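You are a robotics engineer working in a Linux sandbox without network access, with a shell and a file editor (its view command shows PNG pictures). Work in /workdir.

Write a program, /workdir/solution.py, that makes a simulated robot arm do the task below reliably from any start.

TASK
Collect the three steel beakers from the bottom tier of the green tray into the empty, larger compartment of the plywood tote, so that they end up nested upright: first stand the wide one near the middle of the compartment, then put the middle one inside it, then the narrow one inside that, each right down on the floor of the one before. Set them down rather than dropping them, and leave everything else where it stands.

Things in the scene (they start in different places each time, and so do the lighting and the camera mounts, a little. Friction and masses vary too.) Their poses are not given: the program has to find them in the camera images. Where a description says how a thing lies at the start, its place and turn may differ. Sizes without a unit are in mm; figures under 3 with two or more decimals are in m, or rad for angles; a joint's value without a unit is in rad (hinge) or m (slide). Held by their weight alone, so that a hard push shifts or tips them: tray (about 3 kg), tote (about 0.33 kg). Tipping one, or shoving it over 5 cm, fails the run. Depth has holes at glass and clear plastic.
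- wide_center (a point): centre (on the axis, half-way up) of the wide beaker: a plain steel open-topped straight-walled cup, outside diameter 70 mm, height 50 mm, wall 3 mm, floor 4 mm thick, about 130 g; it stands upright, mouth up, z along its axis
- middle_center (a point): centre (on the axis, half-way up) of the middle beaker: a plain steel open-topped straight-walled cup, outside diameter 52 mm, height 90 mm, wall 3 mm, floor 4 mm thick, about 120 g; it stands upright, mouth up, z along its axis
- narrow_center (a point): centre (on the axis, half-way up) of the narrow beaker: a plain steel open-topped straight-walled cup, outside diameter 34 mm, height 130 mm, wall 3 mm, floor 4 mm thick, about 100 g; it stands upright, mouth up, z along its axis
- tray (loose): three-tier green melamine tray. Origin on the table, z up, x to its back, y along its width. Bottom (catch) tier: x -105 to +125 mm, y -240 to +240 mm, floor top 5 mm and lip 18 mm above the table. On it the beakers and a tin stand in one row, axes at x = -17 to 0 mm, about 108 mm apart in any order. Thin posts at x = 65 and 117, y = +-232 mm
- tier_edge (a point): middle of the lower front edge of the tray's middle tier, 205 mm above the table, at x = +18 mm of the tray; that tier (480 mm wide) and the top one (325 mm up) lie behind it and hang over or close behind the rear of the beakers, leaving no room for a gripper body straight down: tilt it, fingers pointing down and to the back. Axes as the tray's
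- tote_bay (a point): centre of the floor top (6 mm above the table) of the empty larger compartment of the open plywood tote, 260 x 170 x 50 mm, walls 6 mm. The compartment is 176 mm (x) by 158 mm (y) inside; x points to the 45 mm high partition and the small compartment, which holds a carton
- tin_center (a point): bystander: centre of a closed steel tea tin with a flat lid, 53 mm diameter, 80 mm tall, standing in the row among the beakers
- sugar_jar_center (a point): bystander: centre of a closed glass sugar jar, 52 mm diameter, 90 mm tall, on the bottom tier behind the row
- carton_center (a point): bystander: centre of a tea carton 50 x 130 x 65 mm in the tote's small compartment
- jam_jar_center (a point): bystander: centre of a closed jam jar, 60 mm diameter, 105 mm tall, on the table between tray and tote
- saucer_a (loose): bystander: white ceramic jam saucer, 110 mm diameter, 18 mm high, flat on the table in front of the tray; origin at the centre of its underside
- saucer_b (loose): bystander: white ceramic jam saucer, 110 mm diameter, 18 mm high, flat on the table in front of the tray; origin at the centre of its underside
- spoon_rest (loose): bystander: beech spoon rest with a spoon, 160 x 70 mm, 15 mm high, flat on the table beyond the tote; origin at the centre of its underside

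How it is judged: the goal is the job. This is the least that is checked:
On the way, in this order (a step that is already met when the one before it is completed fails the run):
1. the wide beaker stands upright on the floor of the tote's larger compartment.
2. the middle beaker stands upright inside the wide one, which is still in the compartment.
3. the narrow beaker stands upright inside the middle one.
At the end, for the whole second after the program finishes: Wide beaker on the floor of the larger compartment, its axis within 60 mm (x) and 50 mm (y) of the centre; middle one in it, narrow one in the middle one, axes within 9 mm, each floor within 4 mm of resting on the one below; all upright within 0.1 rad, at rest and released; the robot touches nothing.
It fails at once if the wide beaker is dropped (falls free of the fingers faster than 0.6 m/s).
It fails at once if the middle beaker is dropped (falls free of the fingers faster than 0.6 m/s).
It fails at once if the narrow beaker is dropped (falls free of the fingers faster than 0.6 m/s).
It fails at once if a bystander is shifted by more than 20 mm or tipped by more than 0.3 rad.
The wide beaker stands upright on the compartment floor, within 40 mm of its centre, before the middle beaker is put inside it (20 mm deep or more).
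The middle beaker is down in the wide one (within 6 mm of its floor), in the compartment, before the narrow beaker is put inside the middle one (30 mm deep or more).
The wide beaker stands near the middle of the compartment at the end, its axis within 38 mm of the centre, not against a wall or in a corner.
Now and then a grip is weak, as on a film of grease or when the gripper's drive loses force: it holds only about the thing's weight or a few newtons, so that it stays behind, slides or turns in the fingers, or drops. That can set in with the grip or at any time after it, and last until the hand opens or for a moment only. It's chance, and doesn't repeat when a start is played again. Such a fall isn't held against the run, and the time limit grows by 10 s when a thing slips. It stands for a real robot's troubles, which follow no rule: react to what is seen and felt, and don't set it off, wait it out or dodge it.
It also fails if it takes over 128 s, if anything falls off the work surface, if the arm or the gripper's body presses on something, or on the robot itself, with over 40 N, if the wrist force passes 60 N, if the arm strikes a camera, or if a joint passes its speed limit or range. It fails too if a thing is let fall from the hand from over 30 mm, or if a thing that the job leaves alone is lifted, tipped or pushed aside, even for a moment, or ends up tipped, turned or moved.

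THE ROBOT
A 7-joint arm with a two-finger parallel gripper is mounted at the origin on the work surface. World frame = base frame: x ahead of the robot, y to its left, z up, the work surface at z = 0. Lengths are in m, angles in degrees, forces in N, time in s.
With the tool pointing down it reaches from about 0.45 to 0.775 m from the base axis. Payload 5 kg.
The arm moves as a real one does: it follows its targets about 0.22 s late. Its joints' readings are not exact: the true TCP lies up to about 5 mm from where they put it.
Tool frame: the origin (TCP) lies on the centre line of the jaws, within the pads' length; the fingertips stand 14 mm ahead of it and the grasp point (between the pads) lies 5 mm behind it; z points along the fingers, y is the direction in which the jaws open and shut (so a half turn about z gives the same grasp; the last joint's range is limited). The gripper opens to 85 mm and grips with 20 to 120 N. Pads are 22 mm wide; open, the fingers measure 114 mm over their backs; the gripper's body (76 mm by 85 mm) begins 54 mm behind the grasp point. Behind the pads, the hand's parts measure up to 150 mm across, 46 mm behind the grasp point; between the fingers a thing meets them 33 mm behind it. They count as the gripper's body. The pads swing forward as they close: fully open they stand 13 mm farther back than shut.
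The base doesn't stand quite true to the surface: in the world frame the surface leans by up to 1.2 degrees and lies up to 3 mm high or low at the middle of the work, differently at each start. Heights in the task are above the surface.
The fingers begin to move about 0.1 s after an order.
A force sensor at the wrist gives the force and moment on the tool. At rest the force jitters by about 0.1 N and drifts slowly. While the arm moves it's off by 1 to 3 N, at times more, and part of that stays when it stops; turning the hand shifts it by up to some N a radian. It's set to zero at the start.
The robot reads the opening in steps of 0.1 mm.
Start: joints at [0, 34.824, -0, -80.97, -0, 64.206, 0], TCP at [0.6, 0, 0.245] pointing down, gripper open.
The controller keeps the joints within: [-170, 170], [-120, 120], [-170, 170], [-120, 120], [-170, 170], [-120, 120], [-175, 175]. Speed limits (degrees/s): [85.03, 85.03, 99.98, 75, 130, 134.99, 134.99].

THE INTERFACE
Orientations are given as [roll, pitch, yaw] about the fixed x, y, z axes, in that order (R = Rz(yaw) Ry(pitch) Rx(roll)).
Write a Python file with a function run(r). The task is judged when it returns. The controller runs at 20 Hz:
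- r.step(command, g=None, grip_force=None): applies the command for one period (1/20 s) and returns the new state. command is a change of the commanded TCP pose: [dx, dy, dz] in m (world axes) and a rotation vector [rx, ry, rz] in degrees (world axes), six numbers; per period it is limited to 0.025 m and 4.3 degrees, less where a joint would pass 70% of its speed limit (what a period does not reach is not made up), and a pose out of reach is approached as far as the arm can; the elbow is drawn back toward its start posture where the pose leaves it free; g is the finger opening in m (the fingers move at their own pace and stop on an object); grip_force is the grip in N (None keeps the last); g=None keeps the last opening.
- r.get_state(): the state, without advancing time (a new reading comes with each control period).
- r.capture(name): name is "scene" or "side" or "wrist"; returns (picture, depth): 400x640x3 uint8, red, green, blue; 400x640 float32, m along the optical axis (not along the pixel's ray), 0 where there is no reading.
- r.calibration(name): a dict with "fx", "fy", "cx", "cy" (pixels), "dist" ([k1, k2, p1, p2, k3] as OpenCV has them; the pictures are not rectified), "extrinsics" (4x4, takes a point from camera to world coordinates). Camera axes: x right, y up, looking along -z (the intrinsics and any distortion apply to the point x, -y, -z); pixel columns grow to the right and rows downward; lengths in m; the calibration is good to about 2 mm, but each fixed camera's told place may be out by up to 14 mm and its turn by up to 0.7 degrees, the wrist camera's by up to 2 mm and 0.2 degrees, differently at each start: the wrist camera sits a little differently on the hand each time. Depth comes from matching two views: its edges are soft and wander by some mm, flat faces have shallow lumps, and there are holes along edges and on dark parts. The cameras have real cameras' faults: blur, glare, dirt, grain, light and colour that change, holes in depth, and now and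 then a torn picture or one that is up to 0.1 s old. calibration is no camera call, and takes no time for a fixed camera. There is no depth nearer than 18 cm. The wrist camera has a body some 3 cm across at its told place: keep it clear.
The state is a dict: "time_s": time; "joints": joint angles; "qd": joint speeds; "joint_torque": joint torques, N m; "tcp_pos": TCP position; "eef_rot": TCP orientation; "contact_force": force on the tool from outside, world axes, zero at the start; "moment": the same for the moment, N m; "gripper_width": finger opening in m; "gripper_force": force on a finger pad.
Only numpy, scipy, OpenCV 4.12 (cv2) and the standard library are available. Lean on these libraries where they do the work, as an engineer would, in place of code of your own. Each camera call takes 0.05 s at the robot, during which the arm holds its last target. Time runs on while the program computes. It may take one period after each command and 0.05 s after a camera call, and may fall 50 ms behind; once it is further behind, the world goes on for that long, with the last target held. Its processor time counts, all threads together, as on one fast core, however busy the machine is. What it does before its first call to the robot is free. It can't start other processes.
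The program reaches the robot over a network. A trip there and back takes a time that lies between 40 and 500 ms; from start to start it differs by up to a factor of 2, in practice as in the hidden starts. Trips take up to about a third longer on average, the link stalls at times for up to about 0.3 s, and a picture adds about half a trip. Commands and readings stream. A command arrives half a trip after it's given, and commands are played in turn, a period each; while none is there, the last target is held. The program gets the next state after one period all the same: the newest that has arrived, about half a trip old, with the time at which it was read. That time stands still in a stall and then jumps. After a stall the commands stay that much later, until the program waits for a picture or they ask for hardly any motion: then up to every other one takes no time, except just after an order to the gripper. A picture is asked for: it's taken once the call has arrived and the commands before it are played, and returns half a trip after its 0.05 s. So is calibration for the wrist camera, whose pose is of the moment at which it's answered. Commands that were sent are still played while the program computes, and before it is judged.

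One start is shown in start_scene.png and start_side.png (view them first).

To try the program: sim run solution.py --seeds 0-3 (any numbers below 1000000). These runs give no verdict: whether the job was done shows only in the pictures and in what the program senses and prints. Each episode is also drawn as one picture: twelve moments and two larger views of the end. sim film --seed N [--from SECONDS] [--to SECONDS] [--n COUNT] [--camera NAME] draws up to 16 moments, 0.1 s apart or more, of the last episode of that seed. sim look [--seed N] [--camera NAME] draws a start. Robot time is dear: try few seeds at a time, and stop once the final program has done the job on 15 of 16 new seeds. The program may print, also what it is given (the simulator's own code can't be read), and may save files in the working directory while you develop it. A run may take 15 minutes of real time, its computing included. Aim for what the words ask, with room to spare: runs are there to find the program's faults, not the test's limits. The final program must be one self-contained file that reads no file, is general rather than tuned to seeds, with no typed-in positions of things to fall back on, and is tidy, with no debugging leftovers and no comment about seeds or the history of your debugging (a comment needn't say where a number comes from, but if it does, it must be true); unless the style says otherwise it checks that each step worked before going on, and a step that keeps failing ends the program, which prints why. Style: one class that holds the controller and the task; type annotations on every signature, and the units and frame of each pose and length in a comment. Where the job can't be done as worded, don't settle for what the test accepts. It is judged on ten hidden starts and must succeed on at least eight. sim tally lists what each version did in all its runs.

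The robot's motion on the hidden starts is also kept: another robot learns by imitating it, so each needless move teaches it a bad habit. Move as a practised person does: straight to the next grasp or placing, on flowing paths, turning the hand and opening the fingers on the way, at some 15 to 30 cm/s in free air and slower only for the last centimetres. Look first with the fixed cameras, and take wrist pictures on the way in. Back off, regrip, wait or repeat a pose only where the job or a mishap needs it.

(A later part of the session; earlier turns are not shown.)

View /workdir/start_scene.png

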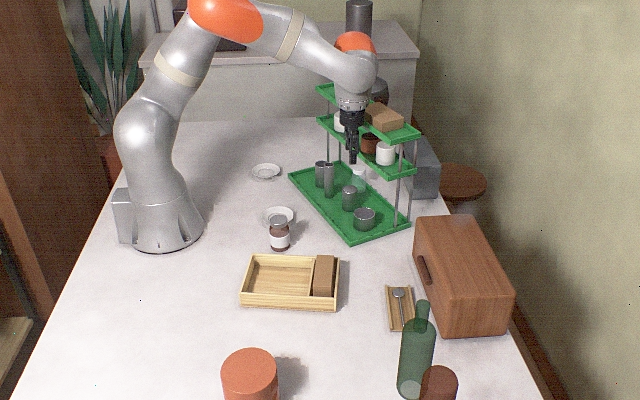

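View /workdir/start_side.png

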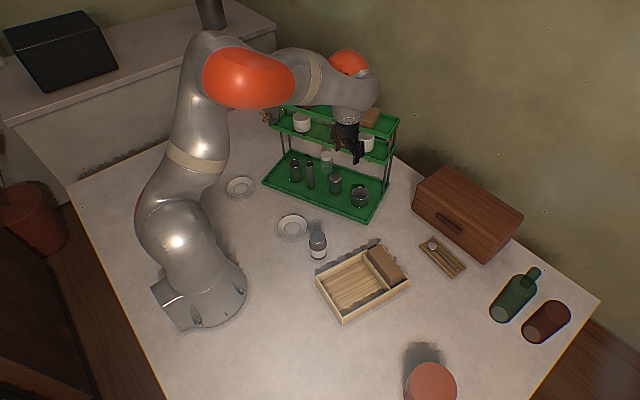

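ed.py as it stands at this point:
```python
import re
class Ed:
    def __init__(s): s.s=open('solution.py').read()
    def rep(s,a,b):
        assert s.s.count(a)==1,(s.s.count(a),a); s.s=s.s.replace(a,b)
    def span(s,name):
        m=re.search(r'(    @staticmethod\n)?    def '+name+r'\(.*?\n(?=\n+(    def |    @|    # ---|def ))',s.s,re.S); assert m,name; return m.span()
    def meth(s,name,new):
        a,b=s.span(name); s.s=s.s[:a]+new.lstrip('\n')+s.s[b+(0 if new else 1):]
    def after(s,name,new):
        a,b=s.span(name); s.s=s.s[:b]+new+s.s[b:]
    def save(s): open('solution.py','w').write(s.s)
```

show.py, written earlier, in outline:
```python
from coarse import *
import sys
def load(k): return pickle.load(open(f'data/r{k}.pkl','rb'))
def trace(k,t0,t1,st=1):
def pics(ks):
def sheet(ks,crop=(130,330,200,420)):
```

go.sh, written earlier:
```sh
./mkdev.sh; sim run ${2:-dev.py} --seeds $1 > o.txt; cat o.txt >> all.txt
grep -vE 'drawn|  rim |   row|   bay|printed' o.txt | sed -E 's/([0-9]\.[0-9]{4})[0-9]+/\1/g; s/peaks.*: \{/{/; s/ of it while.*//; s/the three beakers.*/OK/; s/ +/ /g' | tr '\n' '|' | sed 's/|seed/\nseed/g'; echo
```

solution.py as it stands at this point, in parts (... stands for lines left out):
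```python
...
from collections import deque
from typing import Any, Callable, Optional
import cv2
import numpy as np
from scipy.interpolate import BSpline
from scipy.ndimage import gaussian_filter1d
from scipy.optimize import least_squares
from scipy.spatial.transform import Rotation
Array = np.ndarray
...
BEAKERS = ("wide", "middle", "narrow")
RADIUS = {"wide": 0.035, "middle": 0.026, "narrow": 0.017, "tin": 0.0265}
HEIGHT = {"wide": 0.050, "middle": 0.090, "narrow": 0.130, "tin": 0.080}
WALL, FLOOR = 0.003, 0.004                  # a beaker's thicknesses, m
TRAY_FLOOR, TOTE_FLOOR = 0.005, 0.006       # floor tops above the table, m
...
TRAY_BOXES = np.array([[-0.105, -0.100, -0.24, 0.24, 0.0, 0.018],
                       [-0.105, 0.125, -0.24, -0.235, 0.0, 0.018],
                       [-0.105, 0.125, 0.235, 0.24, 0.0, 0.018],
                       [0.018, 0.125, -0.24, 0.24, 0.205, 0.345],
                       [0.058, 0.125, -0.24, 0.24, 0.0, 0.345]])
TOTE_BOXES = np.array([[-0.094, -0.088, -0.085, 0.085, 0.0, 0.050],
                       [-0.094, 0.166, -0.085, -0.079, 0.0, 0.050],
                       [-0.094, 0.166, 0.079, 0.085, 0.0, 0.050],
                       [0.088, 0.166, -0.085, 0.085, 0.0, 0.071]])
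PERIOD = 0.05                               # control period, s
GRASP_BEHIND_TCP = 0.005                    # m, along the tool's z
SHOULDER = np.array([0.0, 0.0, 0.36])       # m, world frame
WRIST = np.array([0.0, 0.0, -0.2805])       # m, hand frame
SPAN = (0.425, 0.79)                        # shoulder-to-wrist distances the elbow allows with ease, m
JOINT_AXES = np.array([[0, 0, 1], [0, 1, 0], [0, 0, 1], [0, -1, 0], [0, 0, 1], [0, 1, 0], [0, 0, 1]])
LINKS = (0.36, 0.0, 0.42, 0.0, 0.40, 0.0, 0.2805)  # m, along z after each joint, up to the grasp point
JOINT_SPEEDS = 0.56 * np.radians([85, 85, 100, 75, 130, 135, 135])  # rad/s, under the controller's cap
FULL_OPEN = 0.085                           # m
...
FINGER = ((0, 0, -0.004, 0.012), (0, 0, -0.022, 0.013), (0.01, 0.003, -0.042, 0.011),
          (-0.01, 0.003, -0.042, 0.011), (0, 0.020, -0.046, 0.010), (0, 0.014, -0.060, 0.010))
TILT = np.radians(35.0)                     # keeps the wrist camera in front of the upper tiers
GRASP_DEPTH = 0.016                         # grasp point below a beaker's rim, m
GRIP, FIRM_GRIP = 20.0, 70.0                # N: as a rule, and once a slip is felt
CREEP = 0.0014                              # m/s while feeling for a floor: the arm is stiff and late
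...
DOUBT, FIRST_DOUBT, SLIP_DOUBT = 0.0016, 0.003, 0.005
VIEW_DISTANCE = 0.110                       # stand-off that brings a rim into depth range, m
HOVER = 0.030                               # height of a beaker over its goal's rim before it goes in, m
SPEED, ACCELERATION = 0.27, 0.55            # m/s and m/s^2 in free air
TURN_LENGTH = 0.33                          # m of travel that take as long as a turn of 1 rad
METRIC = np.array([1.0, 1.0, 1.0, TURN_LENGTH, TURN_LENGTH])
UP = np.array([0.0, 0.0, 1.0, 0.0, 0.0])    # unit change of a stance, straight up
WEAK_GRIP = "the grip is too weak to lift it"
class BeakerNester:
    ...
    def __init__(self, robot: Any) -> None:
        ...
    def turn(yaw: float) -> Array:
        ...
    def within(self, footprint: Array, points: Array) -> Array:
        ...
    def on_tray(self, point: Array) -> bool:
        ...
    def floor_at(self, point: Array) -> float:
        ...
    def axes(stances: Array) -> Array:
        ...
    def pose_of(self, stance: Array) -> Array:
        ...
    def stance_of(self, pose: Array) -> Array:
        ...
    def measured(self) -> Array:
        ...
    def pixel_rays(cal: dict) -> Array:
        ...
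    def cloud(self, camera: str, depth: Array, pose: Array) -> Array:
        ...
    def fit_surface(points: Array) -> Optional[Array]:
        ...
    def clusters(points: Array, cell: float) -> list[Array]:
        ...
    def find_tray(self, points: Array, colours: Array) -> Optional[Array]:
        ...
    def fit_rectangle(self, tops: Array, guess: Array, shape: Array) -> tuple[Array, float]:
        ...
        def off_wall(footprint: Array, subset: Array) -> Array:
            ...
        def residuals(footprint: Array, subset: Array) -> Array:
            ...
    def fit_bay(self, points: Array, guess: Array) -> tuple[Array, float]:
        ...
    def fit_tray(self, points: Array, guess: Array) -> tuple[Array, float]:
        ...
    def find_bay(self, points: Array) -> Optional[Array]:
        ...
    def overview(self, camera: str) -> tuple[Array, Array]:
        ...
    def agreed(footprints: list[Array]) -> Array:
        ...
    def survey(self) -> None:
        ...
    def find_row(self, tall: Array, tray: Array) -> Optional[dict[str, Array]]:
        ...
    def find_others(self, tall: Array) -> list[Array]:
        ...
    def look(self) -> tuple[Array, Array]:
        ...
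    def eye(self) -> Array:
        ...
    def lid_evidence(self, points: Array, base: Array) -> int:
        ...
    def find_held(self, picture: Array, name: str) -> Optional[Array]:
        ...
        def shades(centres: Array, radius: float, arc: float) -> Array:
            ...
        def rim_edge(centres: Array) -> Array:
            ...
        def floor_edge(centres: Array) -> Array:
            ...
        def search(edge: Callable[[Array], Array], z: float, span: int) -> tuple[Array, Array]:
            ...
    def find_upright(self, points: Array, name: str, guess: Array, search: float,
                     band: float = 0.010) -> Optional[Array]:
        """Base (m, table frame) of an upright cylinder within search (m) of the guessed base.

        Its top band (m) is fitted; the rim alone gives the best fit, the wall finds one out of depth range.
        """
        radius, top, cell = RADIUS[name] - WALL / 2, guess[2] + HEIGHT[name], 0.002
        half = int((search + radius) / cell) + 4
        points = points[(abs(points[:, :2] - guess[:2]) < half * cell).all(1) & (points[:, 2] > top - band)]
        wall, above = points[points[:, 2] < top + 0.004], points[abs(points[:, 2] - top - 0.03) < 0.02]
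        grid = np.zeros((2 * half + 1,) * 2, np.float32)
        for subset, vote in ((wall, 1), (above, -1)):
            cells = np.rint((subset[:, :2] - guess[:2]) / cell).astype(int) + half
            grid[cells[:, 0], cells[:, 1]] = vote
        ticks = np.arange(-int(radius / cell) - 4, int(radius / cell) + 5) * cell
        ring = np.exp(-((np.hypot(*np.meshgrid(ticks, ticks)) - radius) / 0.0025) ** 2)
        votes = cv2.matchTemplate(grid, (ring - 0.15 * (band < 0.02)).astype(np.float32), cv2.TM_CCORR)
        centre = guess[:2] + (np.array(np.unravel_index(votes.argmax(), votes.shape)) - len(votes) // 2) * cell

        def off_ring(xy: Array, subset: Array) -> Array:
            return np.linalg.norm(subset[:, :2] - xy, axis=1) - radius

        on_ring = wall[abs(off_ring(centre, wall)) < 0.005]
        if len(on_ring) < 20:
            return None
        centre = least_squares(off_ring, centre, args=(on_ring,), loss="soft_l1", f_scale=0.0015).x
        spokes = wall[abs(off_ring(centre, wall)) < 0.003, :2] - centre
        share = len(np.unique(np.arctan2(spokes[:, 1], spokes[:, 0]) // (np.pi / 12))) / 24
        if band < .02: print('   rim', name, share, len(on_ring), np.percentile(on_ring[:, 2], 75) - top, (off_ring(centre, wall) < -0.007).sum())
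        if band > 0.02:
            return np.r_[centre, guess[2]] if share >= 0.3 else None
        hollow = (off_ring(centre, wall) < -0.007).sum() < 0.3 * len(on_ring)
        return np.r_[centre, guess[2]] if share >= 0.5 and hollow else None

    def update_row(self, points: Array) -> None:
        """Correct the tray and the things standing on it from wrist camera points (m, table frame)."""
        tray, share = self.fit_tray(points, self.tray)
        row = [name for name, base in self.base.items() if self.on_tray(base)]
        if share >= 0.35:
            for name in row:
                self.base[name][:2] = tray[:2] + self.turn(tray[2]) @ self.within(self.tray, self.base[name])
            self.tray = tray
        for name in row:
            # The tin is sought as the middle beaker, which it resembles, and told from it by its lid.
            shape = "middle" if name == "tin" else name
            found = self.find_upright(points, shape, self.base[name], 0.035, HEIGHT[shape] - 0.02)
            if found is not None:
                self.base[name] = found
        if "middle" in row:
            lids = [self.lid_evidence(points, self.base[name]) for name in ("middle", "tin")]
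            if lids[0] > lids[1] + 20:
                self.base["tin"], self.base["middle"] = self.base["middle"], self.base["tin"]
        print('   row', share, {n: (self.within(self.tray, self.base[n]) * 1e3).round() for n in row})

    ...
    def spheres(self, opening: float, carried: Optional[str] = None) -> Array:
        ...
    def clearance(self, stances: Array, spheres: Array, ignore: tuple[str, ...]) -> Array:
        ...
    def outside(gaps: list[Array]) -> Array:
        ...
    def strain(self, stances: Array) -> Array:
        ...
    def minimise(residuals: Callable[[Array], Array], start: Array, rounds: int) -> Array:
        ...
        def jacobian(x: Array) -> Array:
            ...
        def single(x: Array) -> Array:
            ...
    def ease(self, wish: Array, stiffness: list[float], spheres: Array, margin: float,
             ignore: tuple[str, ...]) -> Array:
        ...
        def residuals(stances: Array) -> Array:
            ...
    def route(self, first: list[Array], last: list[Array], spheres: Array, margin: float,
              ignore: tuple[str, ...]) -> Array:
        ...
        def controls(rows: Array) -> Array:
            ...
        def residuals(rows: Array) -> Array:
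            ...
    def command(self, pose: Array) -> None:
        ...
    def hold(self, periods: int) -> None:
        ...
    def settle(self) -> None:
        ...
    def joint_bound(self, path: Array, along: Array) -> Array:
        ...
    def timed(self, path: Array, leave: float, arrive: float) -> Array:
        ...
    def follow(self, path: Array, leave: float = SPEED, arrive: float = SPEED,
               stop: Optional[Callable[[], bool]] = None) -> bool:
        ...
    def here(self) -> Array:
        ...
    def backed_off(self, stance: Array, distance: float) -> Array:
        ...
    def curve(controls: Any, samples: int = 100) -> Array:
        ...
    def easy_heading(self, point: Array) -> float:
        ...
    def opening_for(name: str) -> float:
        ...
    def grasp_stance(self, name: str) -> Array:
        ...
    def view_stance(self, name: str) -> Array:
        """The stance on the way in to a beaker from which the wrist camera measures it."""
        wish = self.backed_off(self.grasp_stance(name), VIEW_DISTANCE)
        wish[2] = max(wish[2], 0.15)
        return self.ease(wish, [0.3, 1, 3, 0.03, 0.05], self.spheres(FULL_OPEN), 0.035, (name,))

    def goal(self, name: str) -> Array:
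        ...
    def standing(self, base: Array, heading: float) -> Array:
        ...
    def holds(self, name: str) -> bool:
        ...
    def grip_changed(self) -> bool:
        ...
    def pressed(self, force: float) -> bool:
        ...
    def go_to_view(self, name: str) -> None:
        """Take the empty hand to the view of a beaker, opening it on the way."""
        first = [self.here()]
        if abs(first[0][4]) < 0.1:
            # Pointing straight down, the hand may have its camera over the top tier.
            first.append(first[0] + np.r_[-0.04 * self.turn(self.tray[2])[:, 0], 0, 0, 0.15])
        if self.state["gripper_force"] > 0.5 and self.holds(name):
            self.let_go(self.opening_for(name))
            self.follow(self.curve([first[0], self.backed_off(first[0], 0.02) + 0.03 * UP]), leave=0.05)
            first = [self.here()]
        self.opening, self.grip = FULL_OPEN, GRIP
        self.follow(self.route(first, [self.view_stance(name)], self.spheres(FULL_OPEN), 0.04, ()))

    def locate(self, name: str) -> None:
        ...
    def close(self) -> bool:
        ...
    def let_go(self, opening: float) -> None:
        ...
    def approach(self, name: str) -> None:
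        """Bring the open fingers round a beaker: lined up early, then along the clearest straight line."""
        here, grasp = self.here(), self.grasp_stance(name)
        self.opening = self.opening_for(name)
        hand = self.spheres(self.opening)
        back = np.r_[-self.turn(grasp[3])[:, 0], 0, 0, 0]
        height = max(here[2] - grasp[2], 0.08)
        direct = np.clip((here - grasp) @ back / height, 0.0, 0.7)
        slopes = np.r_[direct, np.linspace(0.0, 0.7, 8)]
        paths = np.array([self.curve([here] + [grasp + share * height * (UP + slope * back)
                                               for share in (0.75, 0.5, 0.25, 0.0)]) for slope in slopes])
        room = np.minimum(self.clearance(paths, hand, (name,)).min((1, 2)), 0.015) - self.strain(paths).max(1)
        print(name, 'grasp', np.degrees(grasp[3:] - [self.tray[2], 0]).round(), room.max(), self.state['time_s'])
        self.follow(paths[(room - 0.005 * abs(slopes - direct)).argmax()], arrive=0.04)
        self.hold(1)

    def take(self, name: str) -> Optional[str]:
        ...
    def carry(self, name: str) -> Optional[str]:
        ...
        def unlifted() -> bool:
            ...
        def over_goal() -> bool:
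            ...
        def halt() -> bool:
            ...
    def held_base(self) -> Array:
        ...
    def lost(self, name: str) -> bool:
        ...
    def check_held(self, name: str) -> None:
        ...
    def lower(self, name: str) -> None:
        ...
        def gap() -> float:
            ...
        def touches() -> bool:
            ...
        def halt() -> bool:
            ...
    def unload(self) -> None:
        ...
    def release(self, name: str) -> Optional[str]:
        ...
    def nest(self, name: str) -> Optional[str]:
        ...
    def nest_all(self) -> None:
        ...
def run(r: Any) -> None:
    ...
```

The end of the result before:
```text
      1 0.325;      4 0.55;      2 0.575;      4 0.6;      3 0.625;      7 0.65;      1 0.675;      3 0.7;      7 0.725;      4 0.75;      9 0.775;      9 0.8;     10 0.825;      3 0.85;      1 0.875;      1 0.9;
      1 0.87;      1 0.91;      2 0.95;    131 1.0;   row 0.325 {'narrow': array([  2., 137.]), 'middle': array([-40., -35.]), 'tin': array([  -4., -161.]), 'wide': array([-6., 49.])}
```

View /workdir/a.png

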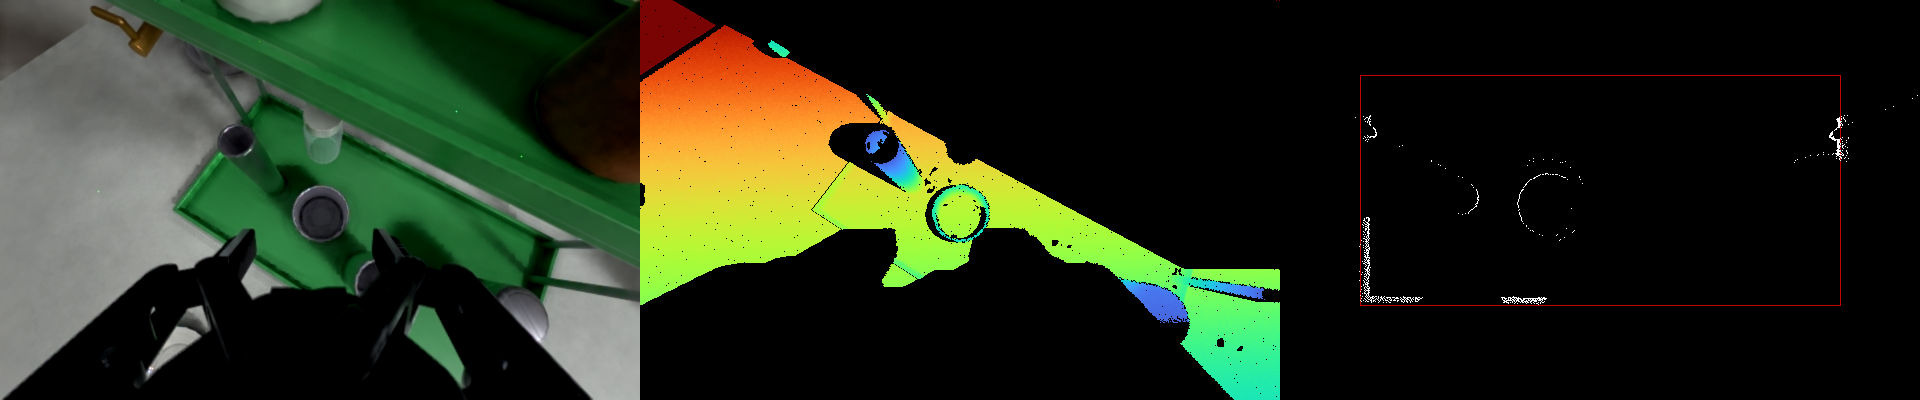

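```bash
cd /workdir; python3 - <<'E'
from ed import *
e=Ed()
e.rep('''        wish = self.backed_off(self.grasp_stance(name), VIEW_DISTANCE)
        wish[2] = max(wish[2], 0.15)
''','''        grasp, distance = self.grasp_stance(name), VIEW_DISTANCE
        if name == BEAKERS[0]:
            # The first view has to show the neighbours too.
            grasp[3:], distance = (self.easy_heading(grasp), TILT), 1.25 * VIEW_DISTANCE
        wish = self.backed_off(grasp, distance)
''')
e.rep("if share >= 0.35:","if share >= 0.25:")
e.rep('''        hand = self.spheres(self.opening)
        back =''','''        if self.clearance(grasp, self.spheres(self.opening), (name,)).min() < 0.005:
            self.opening = 2 * RADIUS[name] + 0.011
        hand = self.spheres(self.opening)
        back =''')
e.rep('''if self.state["gripper_force"] > 0.5 and self.holds(name):''','''if self.holds(name):''')
e.save()
s=open('solution.py').read()+'''
_B=BeakerNester
class BeakerNester(_B):
    fake=None; done=()
    def goal(s,n): return s.fake.copy() if s.fake is not None else _B.goal(s,n)
    def nest(s,n):
        if n in s.done: return _B.nest(s,n)
        s.done+=(n,)
        if n=='wide': p=s.bay[:2]+s.turn(s.bay[2])@[.03,0]
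        elif n=='middle': p=s.tray[:2]+s.turn(s.tray[2])@[-.06,s.wy]
        else: p=s.bay[:2]+s.turn(s.bay[2])@[.08,.15]
        if n=='wide': s.wy=s.within(s.tray,s.base[n])[1]
        s.fake=np.r_[p,s.floor_at(p)+.001]; keep=s.table_at_tote
        if n=='middle': s.table_at_tote=None
        _B.nest(s,n); s.fake=None; s.table_at_tote=keep
        s.base[n]=s.base[n]+[0,.06,0]
        return 'INJECTED'
'''+open('rec.py').read().replace('data/r{k}','data/x{k}')
open('t2.py','w').write(s)
E
bash go.sh 3,11 t2.py; cp $(grep 'seed 3 drawn' o.txt | awk '{print $NF}') b.png
```

View /workdir/b.png

```text
seed 3: ran (33.0 s, 0.63 s| {'wrist_N': 31.62, 'joint_speed': 0.56}| wide grasp [30. 29.] -0.0013 4.175| touch -0.0011 True| placed [ 0.0001 -0.0001 0. ] [0.0362 0.0026] 0.675| wide beaker: INJECTED| wide grasp [-4. 35.] -0.0041 20.775| wide beaker: the fingers did not close on it| wide grasp [-9. 31.] 0.0051 25.15| wide beaker: the fingers did not close on it| wide grasp [-3. 35.] 0.0074 29.1667| wide beaker: the fingers did not close on it| stopped: the wide beaker keeps failing: the fingers did not close on it| key 379725
seed 11: ran (95.86 s, 1.54 s| {'wrist_N': 18.43, 'joint_speed': 0.57}| wide grasp [ 6. 35.] 0.015 4.525| touch -0.0006 True| placed [-0.0005 -0.001 0. ] [0.0289 0.0015] 0.575| wide beaker: INJECTED| wide grasp [-20. 35.] 0.015 22.8917| touch 0.0007 True| placed [ 0.0002 -0.0011 0. ] [0.0009 0.0008] 0.7| middle grasp [ 0. 35.] 0.015 37.0083| touch -0.0007 True| placed [ 0.0001 -0.0006 0. ] [0.0843 0.5679] 0.0| middle beaker: INJECTED| middle grasp [ 0. 35.] 0.0149 52.4| touch 4.4691e-05 True| placed [ 0.0001 -0.0011 0. ] [0.0007 0.0006] 0.7| narrow grasp [ 0. 35.] 0.015 68.25| touch -0.0009 True| placed [ 0.0004 -0.0021 0. ] [0.0805 0.148 ] 0.325| narrow beaker: INJECTED| narrow grasp [-6. 35.] 0.015 84.6083| touch -0.0005 True| placed [-0.0002 -0.0001 0. ] [0.0006 0.0007] 0.675| OK| key 366761|2 run|
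```

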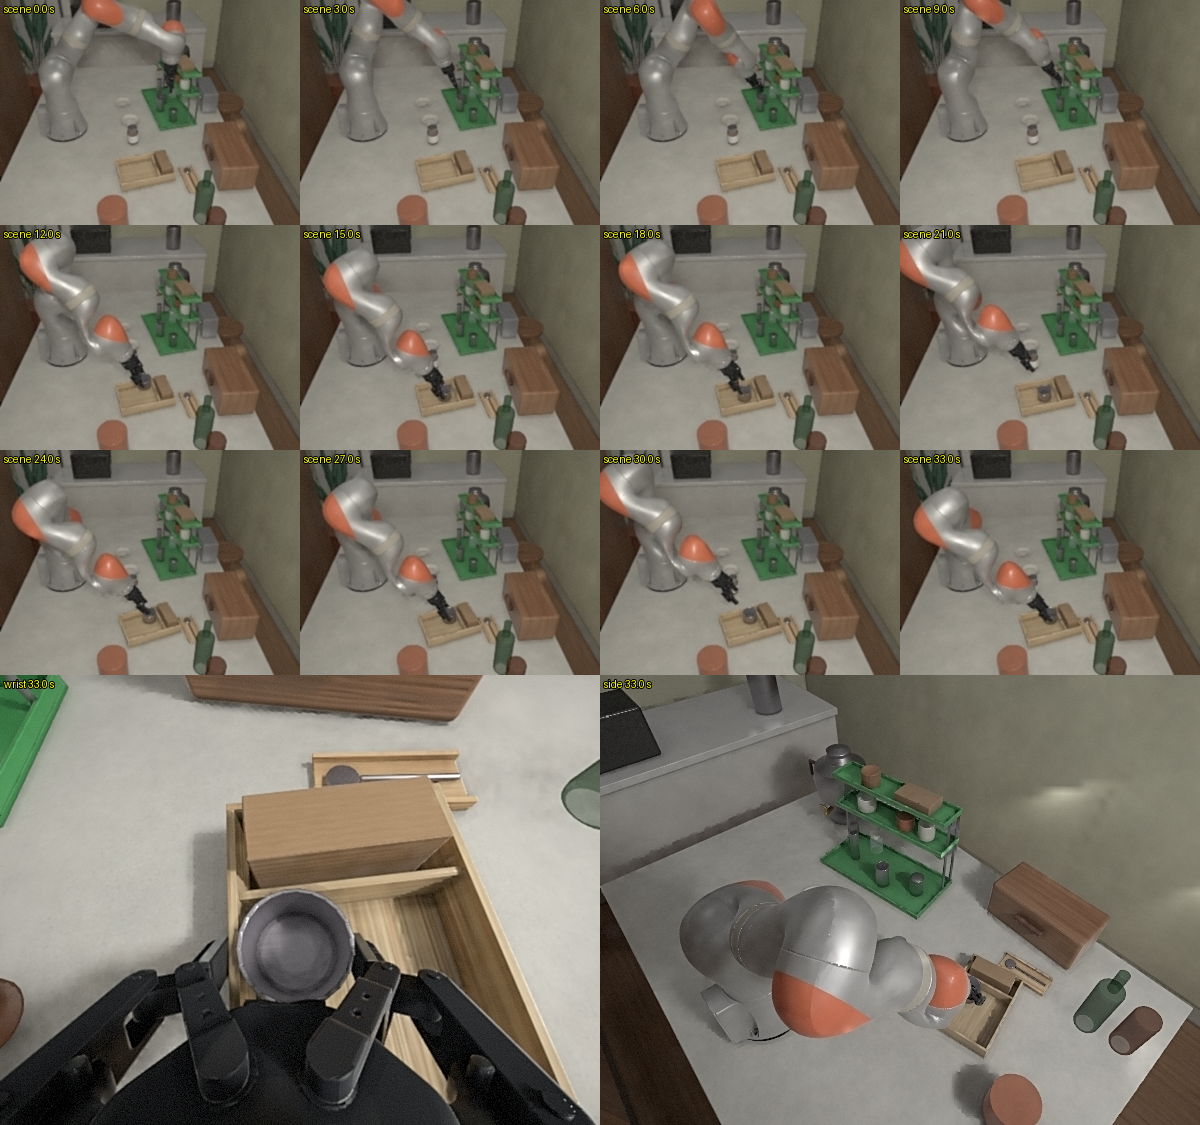

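```bash
cd /workdir; grep -m2 '  row' o.txt; grep '  rim' o.txt | head -6; python3 -c "
from show import *
d=pickle.load(open('data/x379725.pkl','rb'))
for c,g,s in d['log'][::2]:
    if 5<s['time_s']<8.6: print('%.1f z%.0f'%(s['time_s'],s['tcp_pos'][2]*1e3),s['contact_force'].round(1),round(s['gripper_force'],1),end='; ')
"; python3 - <<'E'
from ed import *
e=Ed()
e.rep('''        wall, above = points''','''        local = self.within(self.bay, points)
        points = points[(abs(local) < [0.083, 0.074]).all(1) | (abs(local - [0.036, 0.0]) > [0.135, 0.09]).any(1)]
        wall, above = points''')
e.rep("if share >= 0.5 and hollow","if share >= 0.65 and hollow")
e.rep('''        self.follow(paths[''','''        if room.max() < -0.008:
            raise RuntimeError(f"there is no room for the fingers round the {name} beaker")
        self.follow(paths[''')
e.save()
E
sed -n '1,/--- planning/p' solution.py
```

```text
       row 0.65 {'narrow': array([  0., 140.]), 'middle': array([-43., -33.]), 'tin': array([   0., -160.]), 'wide': array([-8., 53.])}
       row 0.625 {'narrow': array([  0., 140.]), 'middle': array([-42., -33.]), 'tin': array([   0., -160.])}
       rim wide 1.0 410 -0.0008006317640667365 0
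       rim wide 1.0 458 -0.0014828244139683047 0
       rim wide 0.5 213 -0.00326369213971503 15
       rim wide 0.9166666666666666 448 -0.0015939404170581192 0
       rim wide 1.0 505 -0.0010402010663536979 0
       rim wide 1.0 434 -0.0007737450002297461 0
5.1 z153 [ 0.1 -0.1 -0.1] 0.0; 5.2 z149 [-0.3  0.1  0.1] 0.0; 5.3 z147 [ 0.1 -0.2 -0.6] 0.0; 5.4 z144 [-0.2 -0.   0.2] 0.0; 5.5 z141 [-0.4 -0.3 -0.6] 0.0; 5.6 z138 [-0.1 -0.2 -0.2] 0.0; 5.7 z135 [-0.5  0.1  0.3] 0.0; 5.8 z130 [-0.3 -0.2 -0.3] 0.0; 5.9 z126 [-0.8  0.6  0.1] 0.0; 6.0 z120 [-0.7 -0.   0.2] 0.0; 6.1 z112 [ 0.2 -0.9  0.3] 0.0; 6.2 z103 [ 0.3 -0.9  0.3] 0.0; 6.3 z91 [-0.3  0.1  0. ] 0.0; 6.4 z78 [-0.1  0.3 -0.7] 0.0; 6.5 z68 [-0.2 -0.1 -0.2] 0.0; 6.6 z56 [0.1 0.1 0.2] 0.0; 6.7 z49 [-0.3  0.6 -0.7] 0.0; 6.8 z45 [ 0.1  0.3 -0.5] 0.0; 6.9 z41 [-0.4  0.3 -0.9] 0.0; 7.0 z39 [-0.  -0.2 -0.6] 0.0; 7.1 z39 [-3.6 -2.  12.3] 23.0; 7.2 z39 [-3.1 -1.8 14.3] 23.2; 7.3 z39 [-3.3 -2.  15.5] 23.3; 7.3 z39 [-3.4 -2.  15.6] 23.3; 7.5 z39 [-3.7 -2.4 16.3] 23.3; 7.6 z39 [-0.5 -0.6 10.7] 22.7; 7.7 z39 [0.1 0.  1.2] 22.2; 7.8 z40 [-0.4 -0.6 -1.7] 22.8; 7.9 z43 [-0.1 -0.3 -1.4] 22.8; 8.0 z48 [-0.4  0.2 -2.1] 22.8; 8.1 z59 [ 0.2  0.1 -1.9] 22.8; 8.2 z73 [-0.4 -0.4 -2.4] 22.8; 8.3 z87 [-0.   0.5 -1.6] 22.8; 8.4 z108 [-0.3 -0.4 -0.5] 22.8; 8.5 z132 [ 0.2 -0.  -1.4] 22.8; 8.6 z151 [ 0.6  0.5 -0.9] 22.8; """Nest three steel beakers from the tiered tray in the tote's larger compartment.

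Units: m, rad, N and s, unless a comment says otherwise.
Frames:
  world   the robot's base frame.
  table   the world frame leaned and lifted so that the work surface is z = 0.
  hand    the tool's axes, with the origin at the grasp point of the shut jaws.
A stance is [x, y, z, heading, tilt] in the table frame: the grasp point, the
direction the fingers lean toward, and their angle from straight down.
A footprint is [x, y, yaw] in the table frame.
"""
from collections import deque
from typing import Any, Callable, Optional

import cv2
import numpy as np
from scipy.interpolate import BSpline
from scipy.ndimage import gaussian_filter1d
from scipy.optimize import least_squares
from scipy.spatial.transform import Rotation

Array = np.ndarray
cv2.setNumThreads(1)

# The things in the row: outside radius and height, m.
BEAKERS = ("wide", "middle", "narrow")
RADIUS = {"wide": 0.035, "middle": 0.026, "narrow": 0.017, "tin": 0.0265}
HEIGHT = {"wide": 0.050, "middle": 0.090, "narrow": 0.130, "tin": 0.080}
WALL, FLOOR = 0.003, 0.004                  # a beaker's thicknesses, m
TRAY_FLOOR, TOTE_FLOOR = 0.005, 0.006       # floor tops above the table, m

# Solid parts as [x0, x1, y0, y1, z0, z1], m, in the frame of the tray and of the tote's bay.
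TRAY_BOXES = np.array([[-0.105, -0.100, -0.24, 0.24, 0.0, 0.018],
                       [-0.105, 0.125, -0.24, -0.235, 0.0, 0.018],
                       [-0.105, 0.125, 0.235, 0.24, 0.0, 0.018],
                       [0.018, 0.125, -0.24, 0.24, 0.205, 0.345],
                       [0.058, 0.125, -0.24, 0.24, 0.0, 0.345]])
TOTE_BOXES = np.array([[-0.094, -0.088, -0.085, 0.085, 0.0, 0.050],
                       [-0.094, 0.166, -0.085, -0.079, 0.0, 0.050],
                       [-0.094, 0.166, 0.079, 0.085, 0.0, 0.050],
                       [0.088, 0.166, -0.085, 0.085, 0.0, 0.071]])

PERIOD = 0.05                               # control period, s
GRASP_BEHIND_TCP = 0.005                    # m, along the tool's z
SHOULDER = np.array([0.0, 0.0, 0.36])       # m, world frame
WRIST = np.array([0.0, 0.0, -0.2805])       # m, hand frame
SPAN = (0.425, 0.79)                        # shoulder-to-wrist distances the elbow allows with ease, m
JOINT_AXES = np.array([[0, 0, 1], [0, 1, 0], [0, 0, 1], [0, -1, 0], [0, 0, 1], [0, 1, 0], [0, 0, 1]])
LINKS = (0.36, 0.0, 0.42, 0.0, 0.40, 0.0, 0.2805)  # m, along z after each joint, up to the grasp point
JOINT_SPEEDS = 0.56 * np.radians([85, 85, 100, 75, 130, 135, 135])  # rad/s, under the controller's cap
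FULL_OPEN = 0.085                           # m
# Spheres [x, y, z, radius] for an open finger and its links: m, hand frame, y counted out from the pad.
FINGER = ((0, 0, -0.004, 0.012), (0, 0, -0.022, 0.013), (0.01, 0.003, -0.042, 0.011),
          (-0.01, 0.003, -0.042, 0.011), (0, 0.020, -0.046, 0.010), (0, 0.014, -0.060, 0.010))
TILT = np.radians(35.0)                     # keeps the wrist camera in front of the upper tiers
GRASP_DEPTH = 0.016                         # grasp point below a beaker's rim, m
GRIP, FIRM_GRIP = 20.0, 70.0                # N: as a rule, and once a slip is felt
CREEP = 0.0014                              # m/s while feeling for a floor: the arm is stiff and late
# How far over a floor the creep begins, m: as a rule, at the first sight of the tote, after a slip.
DOUBT, FIRST_DOUBT, SLIP_DOUBT = 0.0016, 0.003, 0.005
VIEW_DISTANCE = 0.110                       # stand-off that brings a rim into depth range, m
HOVER = 0.030                               # height of a beaker over its goal's rim before it goes in, m
SPEED, ACCELERATION = 0.27, 0.55            # m/s and m/s^2 in free air
TURN_LENGTH = 0.33                          # m of travel that take as long as a turn of 1 rad
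METRIC = np.array([1.0, 1.0, 1.0, TURN_LENGTH, TURN_LENGTH])
UP = np.array([0.0, 0.0, 1.0, 0.0, 0.0])    # unit change of a stance, straight up
WEAK_GRIP = "the grip is too weak to lift it"


class BeakerNester:
    """Finds the beakers, and picks and nests them one by one."""

    def __init__(self, robot: Any) -> None:
        self.robot = robot
        self.state = robot.get_state()
        self.commanded = self.measured()    # commanded hand pose: 4x4, hand to world, m
        self.opening = FULL_OPEN            # commanded jaw opening, m
        self.grip = GRIP                    # commanded grip, N
        self.held = np.eye(4)               # 4x4, base of the gripped beaker to hand, m
        self.felt = self.state              # the reading at which that pose was established
        self.loads: deque = deque([0.0], 15)  # the latest upward forces on the tool, N
        self.slipped = False                # whether the beaker may have moved in the present grip
        self.table = np.eye(4)              # 4x4, table to world, m
        # The joints' errors vary with the arm's posture, so the tote keeps the table frame as seen from there.
        self.table_at_tote: Optional[Array] = None
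        self.cameras = {name: robot.calibration(name) for name in ("side", "scene", "wrist")}
        self.rays = {name: self.pixel_rays(cal) for name, cal in self.cameras.items()}
        # 4x4, wrist camera to hand, m
        self.mount = np.linalg.inv(self.commanded) @ np.asarray(self.cameras["wrist"]["extrinsics"])
        self.tray = np.zeros(3)             # footprint of the tray
        self.bay = np.zeros(3)              # footprint of the tote's larger compartment
        self.base: dict[str, Array] = {}    # centre of each cylinder's underside: m, table frame
        self.others: list[Array] = []       # other tall things: [x, y, radius, top], m, table frame

    # ------------------------------------------------------------------ geometry

    @staticmethod
    def turn(yaw: float) -> Array:
        """2x2 rotation by yaw (rad)."""
        return np.array([[np.cos(yaw), -np.sin(yaw)], [np.sin(yaw), np.cos(yaw)]])

    def within(self, footprint: Array, points: Array) -> Array:
        """x and y (m) in a footprint's own frame of points given in the table frame."""
        return (points[..., :2] - footprint[:2]) @ self.turn(footprint[2])

    def on_tray(self, point: Array) -> bool:
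        """Whether a point (m, table frame) is over the tray's bottom tier."""
        return bool((abs(self.within(self.tray, point) - [0.01, 0.0]) < [0.115, 0.24]).all())

    def floor_at(self, point: Array) -> float:
        """Height (m, table frame) of the floor under a point."""
        if self.on_tray(point):
            return TRAY_FLOOR
        return TOTE_FLOOR if (abs(self.within(self.bay, point)) < [0.088, 0.079]).all() else 0.0

    @staticmethod
    def axes(stances: Array) -> Array:
        """Rotations (..., 3, 3), hand to table, of stances (..., 5)."""
        ch, sh = np.cos(stances[..., 3]), np.sin(stances[..., 3])
        ct, st = np.cos(stances[..., 4]), np.sin(stances[..., 4])
        rows = [ch * ct, sh, ch * st, sh * ct, -ch, sh * st, st, 0 * st, -ct]
        return np.stack(rows, -1).reshape(stances.shape[:-1] + (3, 3))

    def pose_of(self, stance: Array) -> Array:
        """4x4, hand to world (m), of a stance."""
        pose = np.eye(4)
        pose[:3, :3], pose[:3, 3] = self.axes(stance), stance[:3]
        return self.table @ pose

    def stance_of(self, pose: Array) -> Array:
        """The stance nearest to a 4x4 pose, hand to world (m)."""
        local = np.linalg.inv(self.table) @ pose
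        return np.r_[local[:3, 3], np.arctan2(local[0, 1], -local[1, 1]), np.arctan2(local[2, 0], -local[2, 2])]

    def measured(self) -> Array:
        """4x4, hand to world (m), from the newest reading."""
        pose = np.eye(4)
        pose[:3, :3] = Rotation.from_euler("xyz", self.state["eef_rot"], degrees=True).as_matrix()
        pose[:3, 3] = self.state["tcp_pos"] - GRASP_BEHIND_TCP * pose[:3, 2]
        return pose

    # ---------------------------------------------------------------- perception

    @staticmethod
    def pixel_rays(cal: dict) -> Array:
        """Each pixel's point at a depth of 1 m, camera frame."""
        matrix = np.array([[cal["fx"], 0, cal["cx"]], [0, cal["fy"], cal["cy"]], [0, 0, 1]])
        pixels = np.stack(np.meshgrid(np.arange(640.0), np.arange(400.0)), -1)
        flat = cv2.undistortPoints(pixels.reshape(-1, 1, 2), matrix, np.asarray(cal["dist"], float))
        flat = flat.reshape(400, 640, 2)
        return np.dstack([flat[..., 0], -flat[..., 1], -np.ones((400, 640))]).astype(np.float32)

    def cloud(self, camera: str, depth: Array, pose: Array) -> Array:
        """The points (m) of a depth picture, in the frame that pose (4x4) takes the camera to."""
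        seen = depth > 0
        return (self.rays[camera][seen] * depth[seen][:, None]) @ pose[:3, :3].T + pose[:3, 3]

    @staticmethod
    def fit_surface(points: Array) -> Optional[Array]:
        """4x4 (m) from a frame on the work surface to the nearly level frame of the points."""
        points = points[::5]
        reach = np.hypot(points[:, 0], points[:, 1])
        points = points[(abs(points[:, 2]) < 0.07) & (reach > 0.2) & (reach < 0.85) & (points[:, 0] > 0.1)]
        if len(points) < 300:
            return None
        design = np.c_[points[:, :2], np.ones(len(points))]
        plane = np.array([0.0, 0.0, np.percentile(points[:, 2], 35)])
        for band in (0.025, 0.012, 0.007, 0.004, 0.003, 0.002, 0.002):
            near = abs(points[:, 2] - design @ plane) < band
            plane = np.linalg.lstsq(design[near], points[near, 2], rcond=None)[0]
        if near.sum() < 300 or abs(plane[:2]).max() > 0.06:
            return None
        frame = np.eye(4)
        frame[:3, :3] = Rotation.from_rotvec([plane[1], -plane[0], 0.0]).as_matrix()
        frame[2, 3] = plane[2]
        return frame

    @staticmethod
    def clusters(points: Array, cell: float) -> list[Array]:
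        """Points (m, table frame) grouped by touching cells of a plan grid, the widest group first."""
        points = points[abs(points[:, :2]).max(1) < 1.0]
        cells = ((points[:, :2] + 1.0) / cell).astype(int)
        grid = np.zeros((int(2 / cell) + 1,) * 2, np.uint8)
        grid[cells[:, 0], cells[:, 1]] = 1
        _, labels, stats, _ = cv2.connectedComponentsWithStats(grid)
        areas, owner = stats[1:, cv2.CC_STAT_AREA], labels[cells[:, 0], cells[:, 1]] - 1
        return [points[owner == k] for k in np.argsort(-areas) if areas[k] >= 4]

    def find_tray(self, points: Array, colours: Array) -> Optional[Array]:
        """Footprint of the tray in a whole view: points (m, table frame) and their RGB colours."""
        white = np.median(colours[abs(points[:, 2]) < 0.003], axis=0)
        low = abs(points[:, 2] - 0.01) < 0.015
        red, green, blue = ((colours[low] + 2.0) / (white + 2.0)).T
        greenness = np.minimum(green / red - 1, 1.5 * (green / blue - 1))
        for least in (0.3, 0.15, 0.07, 0.6):    # dirt and glare pale the colour
            groups = self.clusters(points[low][greenness > least], 0.008)
            if not groups:
                continue
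            floor = groups[0][::len(groups[0]) // 2500 + 1, :2]
            yaws = np.arctan2(*floor.mean(0)[::-1]) + np.radians(np.arange(-44.0, 44.0, 0.5))
            turned = np.array([floor @ self.turn(yaw) for yaw in yaws])
            near, far = np.percentile(turned, [0.7, 99.3], axis=1)
            # The right yaw draws the front edge and the two ends closest round the points.
            k = (2 * (turned[..., 0].mean(1) - near[:, 0]) + far[:, 1] - near[:, 1]).argmin()
            if (abs(far[k] - near[k] - [0.22, 0.485]) < [0.045, 0.025]).all():
                return np.r_[self.turn(yaws[k]) @ [near[k, 0] + 0.105, (near[k, 1] + far[k, 1]) / 2], yaws[k]]
        return None

    def fit_rectangle(self, tops: Array, guess: Array, shape: Array) -> tuple[Array, float]:
        """Footprint fitted to points on top of four walls (m, table frame), and the share of them seen.

        shape is the walls' centre line: [[x, y] of its middle, [x, y] half sizes], m, in the footprint's frame.
        """
        def off_wall(footprint: Array, subset: Array) -> Array:
            gaps = abs(self.within(footprint, subset) - shape[0]) - shape[1]
            return np.where(abs(gaps[:, 0]) < abs(gaps[:, 1]), gaps[:, 0], gaps[:, 1])

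        def residuals(footprint: Array, subset: Array) -> Array:
            return np.r_[off_wall(footprint, subset), (footprint - guess) * 0.3]

        found, tops = guess, tops[(abs(self.within(guess, tops) - shape[0]) < shape[1] + 0.035).all(1)]
        for band, scale in ((0.03, 0.008), (0.008, 0.002)):
            near = tops[abs(off_wall(found, tops)) < band]
            if len(near) < 30:
                return guess, 0.0
            near = near[::len(near) // 1000 + 1]
            found = least_squares(residuals, found, args=(near,), loss="cauchy", f_scale=scale, max_nfev=25).x
        local = self.within(found, near[abs(off_wall(found, near)) < 0.006]) / shape[1]
        return found, len(np.unique(np.arctan2(local[:, 1], local[:, 0]) // (np.pi / 20))) / 40

    def fit_bay(self, points: Array, guess: Array) -> tuple[Array, float]:
        """Footprint of the bay fitted to points (m, table frame), and the share of its walls seen."""
        points = points[(points[:, 2] > 0.035) & (abs(self.within(guess, points)) < 0.14).all(1)]
        # The sides of taller things, such as the carton, are no walls.
        cells = np.rint(points[:, :2] / 0.005) @ [1, 1000]
        tops = points[~np.isin(cells, cells[points[:, 2] > 0.058])]
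        return self.fit_rectangle(tops, guess, np.array([[0.0, 0.0], [0.091, 0.082]]))

    def fit_tray(self, points: Array, guess: Array) -> tuple[Array, float]:
        """Footprint of the tray fitted to points (m, table frame), and the share of its lip seen."""
        tops = points[abs(points[:, 2] - 0.017) < 0.005]
        return self.fit_rectangle(tops, guess, np.array([[0.010, 0.0], [0.112, 0.237]]))

    def find_bay(self, points: Array) -> Optional[Array]:
        """Footprint of the tote's larger compartment in a whole view (m, table frame)."""
        best, most = None, 0.6
        for group in self.clusters(points[abs(points[:, 2] - 0.055) < 0.025], 0.012)[:8]:
            centre, size, angle = cv2.minAreaRect(group[:, :2].astype(np.float32))
            if not (0.20 < max(size) < 0.38 and 0.14 < min(size) < 0.32):
                continue
            for yaw in np.radians(angle + np.arange(-180, 180, 90)):
                bay, share = self.fit_bay(group, np.r_[centre - 0.03 * self.turn(yaw)[:, 0], yaw])
                local = self.within(bay, group)
                carton = (abs(local - [0.127, 0.0]) < [0.02, 0.055]).all(1) & (group[:, 2] > 0.06)
                inside = (abs(local) < 0.055).all(1)
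                if share > most and carton.sum() > 15 + inside.sum():
                    best, most = bay, share
        return best

    def overview(self, camera: str) -> tuple[Array, Array]:
        """A fixed camera's points, levelled on the surface it sees (m, table frame), and their colours."""
        picture, depth = self.robot.capture(camera)
        points = self.cloud(camera, depth, np.asarray(self.cameras[camera]["extrinsics"]))
        surface = self.fit_surface(points)
        if surface is None:
            raise RuntimeError(f"the {camera} camera does not show the work surface")
        return (points - surface[:3, 3]) @ surface[:3, :3], cv2.blur(picture, (3, 3))[depth > 0]

    @staticmethod
    def agreed(footprints: list[Array]) -> Array:
        """Mean of the footprints that agree with the first."""
        return np.mean([f for f in footprints if (abs(f - footprints[0]) < 0.06).all()], axis=0)

    def survey(self) -> None:
        """Lay out the scene from the fixed cameras, to within a centimetre or two."""
        trays, bays, rows, views = [], [], [], []
        for camera in ("side", "scene") * 3:
            points, colours = self.overview(camera)
            views.append(points[(points[:, 2] > 0.03) & (points[:, 2] < 0.17)])
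            tray, bay = self.find_tray(points, colours), self.find_bay(points)
            row = None if tray is None else self.find_row(views[-1], tray)
            if row is not None:
                trays.append(tray)
                rows.append(row)
            if bay is not None:
                bays.append(bay)
            if len(views) >= 2 and rows and bays:
                break
        else:
            raise RuntimeError("the fixed cameras do not show the " + ("tote" if rows else "beakers on the tray"))
        self.tray, self.bay = self.agreed(trays), self.agreed(bays)
        self.others = [thing for tall in views[-2:] for thing in self.find_others(tall)]
        for name, place in rows[0].items():
            self.base[name] = np.r_[self.tray[:2] + self.turn(self.tray[2]) @ place, TRAY_FLOOR]

    def find_row(self, tall: Array, tray: Array) -> Optional[dict[str, Array]]:
        """Axes ([x, y], m, tray frame) of the things in the row, tallest first, among points (m, table frame)."""
        points = np.c_[self.within(tray, tall), tall[:, 2]]
        points = points[(abs(points[:, :2] - [-0.03, 0.0]) < [0.07, 0.235]).all(1)]
        row = {}
        for name in sorted(HEIGHT, key=HEIGHT.get, reverse=True):
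            top = points[abs(points[:, 2] - HEIGHT[name] + 0.005) < 0.018, :2]
            if len(top) < 8:
                return None
            close = np.linalg.norm(top[:, None] - top, axis=2) < 1.5 * RADIUS[name]
            row[name] = top[close.sum(1).argmax()]
            for _ in range(4):
                row[name] = top[np.linalg.norm(top - row[name], axis=1) < RADIUS[name] + 0.012].mean(0)
            points = points[np.linalg.norm(points[:, :2] - row[name], axis=1) > RADIUS[name] + 0.018]
        return row

    def find_others(self, tall: Array) -> list[Array]:
        """Cylinders [x, y, radius, top] (m, table frame) round the small things beside tray and tote."""
        reach = np.hypot(tall[:, 0], tall[:, 1])
        apart = ((abs(self.within(self.tray, tall) - [0.1, 0.0]) > [0.2, 0.3]).any(1)
                 & (abs(self.within(self.bay, tall) - [0.036, 0.0]) > [0.145, 0.1]).any(1)
                 & (tall[:, 2] > 0.08) & (reach > 0.22) & (reach < 0.8))
        found = []
        for group in self.clusters(tall[apart], 0.01):
            centre = np.median(group[:, :2], axis=0)
            radius = np.percentile(np.linalg.norm(group[:, :2] - centre, axis=1), 90)
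            if len(group) > 30 and radius < 0.08:
                found.append(np.r_[centre, radius + 0.01, np.percentile(group[:, 2], 95)])
        return found

    def look(self) -> tuple[Array, Array]:
        """Wrist picture with the arm at rest, and its points (m, table frame)."""
        self.hold(6)
        picture, depth = self.robot.capture("wrist")
        self.state = self.robot.get_state()
        if np.linalg.norm((self.measured() - self.commanded)[:3, 3]) > 0.002:
            print('RESYNC', (self.measured() - self.commanded)[:3, 3])
            self.settle()
            picture, depth = self.robot.capture("wrist")
        points = self.cloud("wrist", depth, self.measured() @ self.mount)
        bare = ((abs(self.within(self.tray, points) - [0.01, 0.0]) > [0.14, 0.265]).any(1)
                & (abs(self.within(self.bay, points) - [0.036, 0.0]) > [0.15, 0.105]).any(1))
        surface = self.fit_surface(points[bare])
        if surface is not None:
            self.table = surface
        return picture, (points - self.table[:3, 3]) @ self.table[:3, :3]

    def eye(self) -> Array:
        """Place of the wrist camera: m, table frame."""
        return (np.linalg.inv(self.table) @ self.measured() @ self.mount)[:3, 3]

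    def lid_evidence(self, points: Array, base: Array) -> int:
        """Wrist camera rays that end on a tin's lid over base (m, table frame), less those that pass."""
        eye, top = self.eye(), base[2] + HEIGHT["tin"]
        points = points[points[:, 2] < top + 0.005]
        crossing = eye[:2] + (points[:, :2] - eye[:2]) * ((top - eye[2]) / (points[:, 2:] - eye[2]))
        ends = points[np.linalg.norm(crossing - base[:2], axis=1) < 0.016, 2]
        return int((ends > top - 0.005).sum() - (ends < top - 0.005).sum())

    def find_held(self, picture: Array, name: str) -> Optional[Array]:
        """Pose (4x4, base to hand, m) of the gripped beaker, from its rim and the dark edge of its floor."""
        cal, to_camera = self.cameras["wrist"], np.linalg.inv(self.mount) @ self.held
        image = cv2.GaussianBlur(np.sqrt(picture.astype(np.float32) + 4), (0, 0), 0.7)

        def shades(centres: Array, radius: float, arc: float) -> Array:
            """The picture along circles (m, beaker frame), for arc (rad) either way from their far side."""
            angles = np.linspace(-arc, arc, 40)
            ring = radius * np.c_[np.cos(angles), np.sin(angles)] @ to_camera[:3, :2].T
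            seen = centres.reshape(-1, 1, 3) @ to_camera[:3, :3].T + to_camera[:3, 3] + ring
            pixels = seen[..., :2] / seen[..., 2:] * [-cal["fx"], cal["fy"]] + [cal["cx"], cal["cy"]]
            return cv2.remap(image, pixels.astype(np.float32), None, cv2.INTER_LINEAR)

        def rim_edge(centres: Array) -> Array:
            step = shades(centres, RADIUS[name], 1.9) - shades(centres, RADIUS[name] - 0.0014, 1.9)
            return np.sqrt(abs(step.mean(-1)) + 2 * abs(step[..., 0] - step[..., 2])).mean(1)

        def floor_edge(centres: Array) -> Array:
            inner = RADIUS[name] - WALL
            step = (shades(centres, inner + 0.0007, 2.6) - shades(centres, inner - 0.0017, 2.6)).mean(-1)
            return (np.sign(step) * np.sqrt(abs(step))).mean(1)

        def search(edge: Callable[[Array], Array], z: float, span: int) -> tuple[Array, Array]:
            """For each slide, the best centre (m, beaker frame) of a circle at z (m), and its score."""
            best = np.c_[0 * slides, 0 * slides, z - slides]
            for spacing, nx, ny in ((0.0012, span, 2), (0.0004, 2, 2)):
                grid = np.stack(np.meshgrid(np.arange(-nx, nx + 1), np.arange(-ny, ny + 1), 0), -1)
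                centres = best[:, None] + spacing * grid.reshape(-1, 3)
                scores = edge(centres).reshape(len(slides), -1)
                best = centres[np.arange(len(slides)), scores.argmax(1)]
            return best, scores.max(1)

        slides = 0.0015 * np.arange(23)      # m, down the beaker's axis
        rims, rim_scores = search(rim_edge, HEIGHT[name], 10)
        floors, floor_scores = search(floor_edge, FLOOR, 20)
        k = (rim_scores + floor_scores).argmax()
        print('held', name, slides[k], rims[k, :2] * 1e3, floors[k, :2] * 1e3, rim_scores[k], floor_scores[k], slides[rim_scores.argmax()], slides[floor_scores.argmax()], self.slipped)
        if floor_scores[k] < 0.3:
            return None
        axis = (rims[k] - floors[k]) * [1, 0, 1]
        moved = np.eye(4)
        moved[:3, :3] = Rotation.from_rotvec([0, np.arctan2(axis[0], axis[2]), 0]).as_matrix()
        moved[:3, 3] = floors[k] - FLOOR * moved[:3, 2]
        return self.held @ moved

    def find_upright(self, points: Array, name: str, guess: Array, search: float,
                     band: float = 0.010) -> Optional[Array]:
        """Base (m, table frame) of an upright cylinder within search (m) of the guessed base.

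        Its top band (m) is fitted; the rim alone gives the best fit, the wall finds one out of depth range.
        """
        radius, top, cell = RADIUS[name] - WALL / 2, guess[2] + HEIGHT[name], 0.002
        half = int((search + radius) / cell) + 4
        points = points[(abs(points[:, :2] - guess[:2]) < half * cell).all(1) & (points[:, 2] > top - band)]
        local = self.within(self.bay, points)
        points = points[(abs(local) < [0.083, 0.074]).all(1) | (abs(local - [0.036, 0.0]) > [0.135, 0.09]).any(1)]
        wall, above = points[points[:, 2] < top + 0.004], points[abs(points[:, 2] - top - 0.03) < 0.02]
        grid = np.zeros((2 * half + 1,) * 2, np.float32)
        for subset, vote in ((wall, 1), (above, -1)):
            cells = np.rint((subset[:, :2] - guess[:2]) / cell).astype(int) + half
            grid[cells[:, 0], cells[:, 1]] = vote
        ticks = np.arange(-int(radius / cell) - 4, int(radius / cell) + 5) * cell
        ring = np.exp(-((np.hypot(*np.meshgrid(ticks, ticks)) - radius) / 0.0025) ** 2)
        votes = cv2.matchTemplate(grid, (ring - 0.15 * (band < 0.02)).astype(np.float32), cv2.TM_CCORR)
        centre = guess[:2] + (np.array(np.unravel_index(votes.argmax(), votes.shape)) - len(votes) // 2) * cell

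        def off_ring(xy: Array, subset: Array) -> Array:
            return np.linalg.norm(subset[:, :2] - xy, axis=1) - radius

        on_ring = wall[abs(off_ring(centre, wall)) < 0.005]
        if len(on_ring) < 20:
            return None
        centre = least_squares(off_ring, centre, args=(on_ring,), loss="soft_l1", f_scale=0.0015).x
        spokes = wall[abs(off_ring(centre, wall)) < 0.003, :2] - centre
        share = len(np.unique(np.arctan2(spokes[:, 1], spokes[:, 0]) // (np.pi / 12))) / 24
        if band < .02: print('   rim', name, share, len(on_ring), np.percentile(on_ring[:, 2], 75) - top, (off_ring(centre, wall) < -0.007).sum())
        if band > 0.02:
            return np.r_[centre, guess[2]] if share >= 0.3 else None
        hollow = (off_ring(centre, wall) < -0.007).sum() < 0.3 * len(on_ring)
        return np.r_[centre, guess[2]] if share >= 0.65 and hollow else None

    def update_row(self, points: Array) -> None:
        """Correct the tray and the things standing on it from wrist camera points (m, table frame)."""
        tray, share = self.fit_tray(points, self.tray)
        row = [name for name, base in self.base.items() if self.on_tray(base)]
        if share >= 0.25:
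            for name in row:
                self.base[name][:2] = tray[:2] + self.turn(tray[2]) @ self.within(self.tray, self.base[name])
            self.tray = tray
        for name in row:
            # The tin is sought as the middle beaker, which it resembles, and told from it by its lid.
            shape = "middle" if name == "tin" else name
            found = self.find_upright(points, shape, self.base[name], 0.035, HEIGHT[shape] - 0.02)
            if found is not None:
                self.base[name] = found
        if "middle" in row:
            lids = [self.lid_evidence(points, self.base[name]) for name in ("middle", "tin")]
            if lids[0] > lids[1] + 20:
                self.base["tin"], self.base["middle"] = self.base["middle"], self.base["tin"]
        print('   row', share, {n: (self.within(self.tray, self.base[n]) * 1e3).round() for n in row})

    # ------------------------------------------------------------------ planning
```

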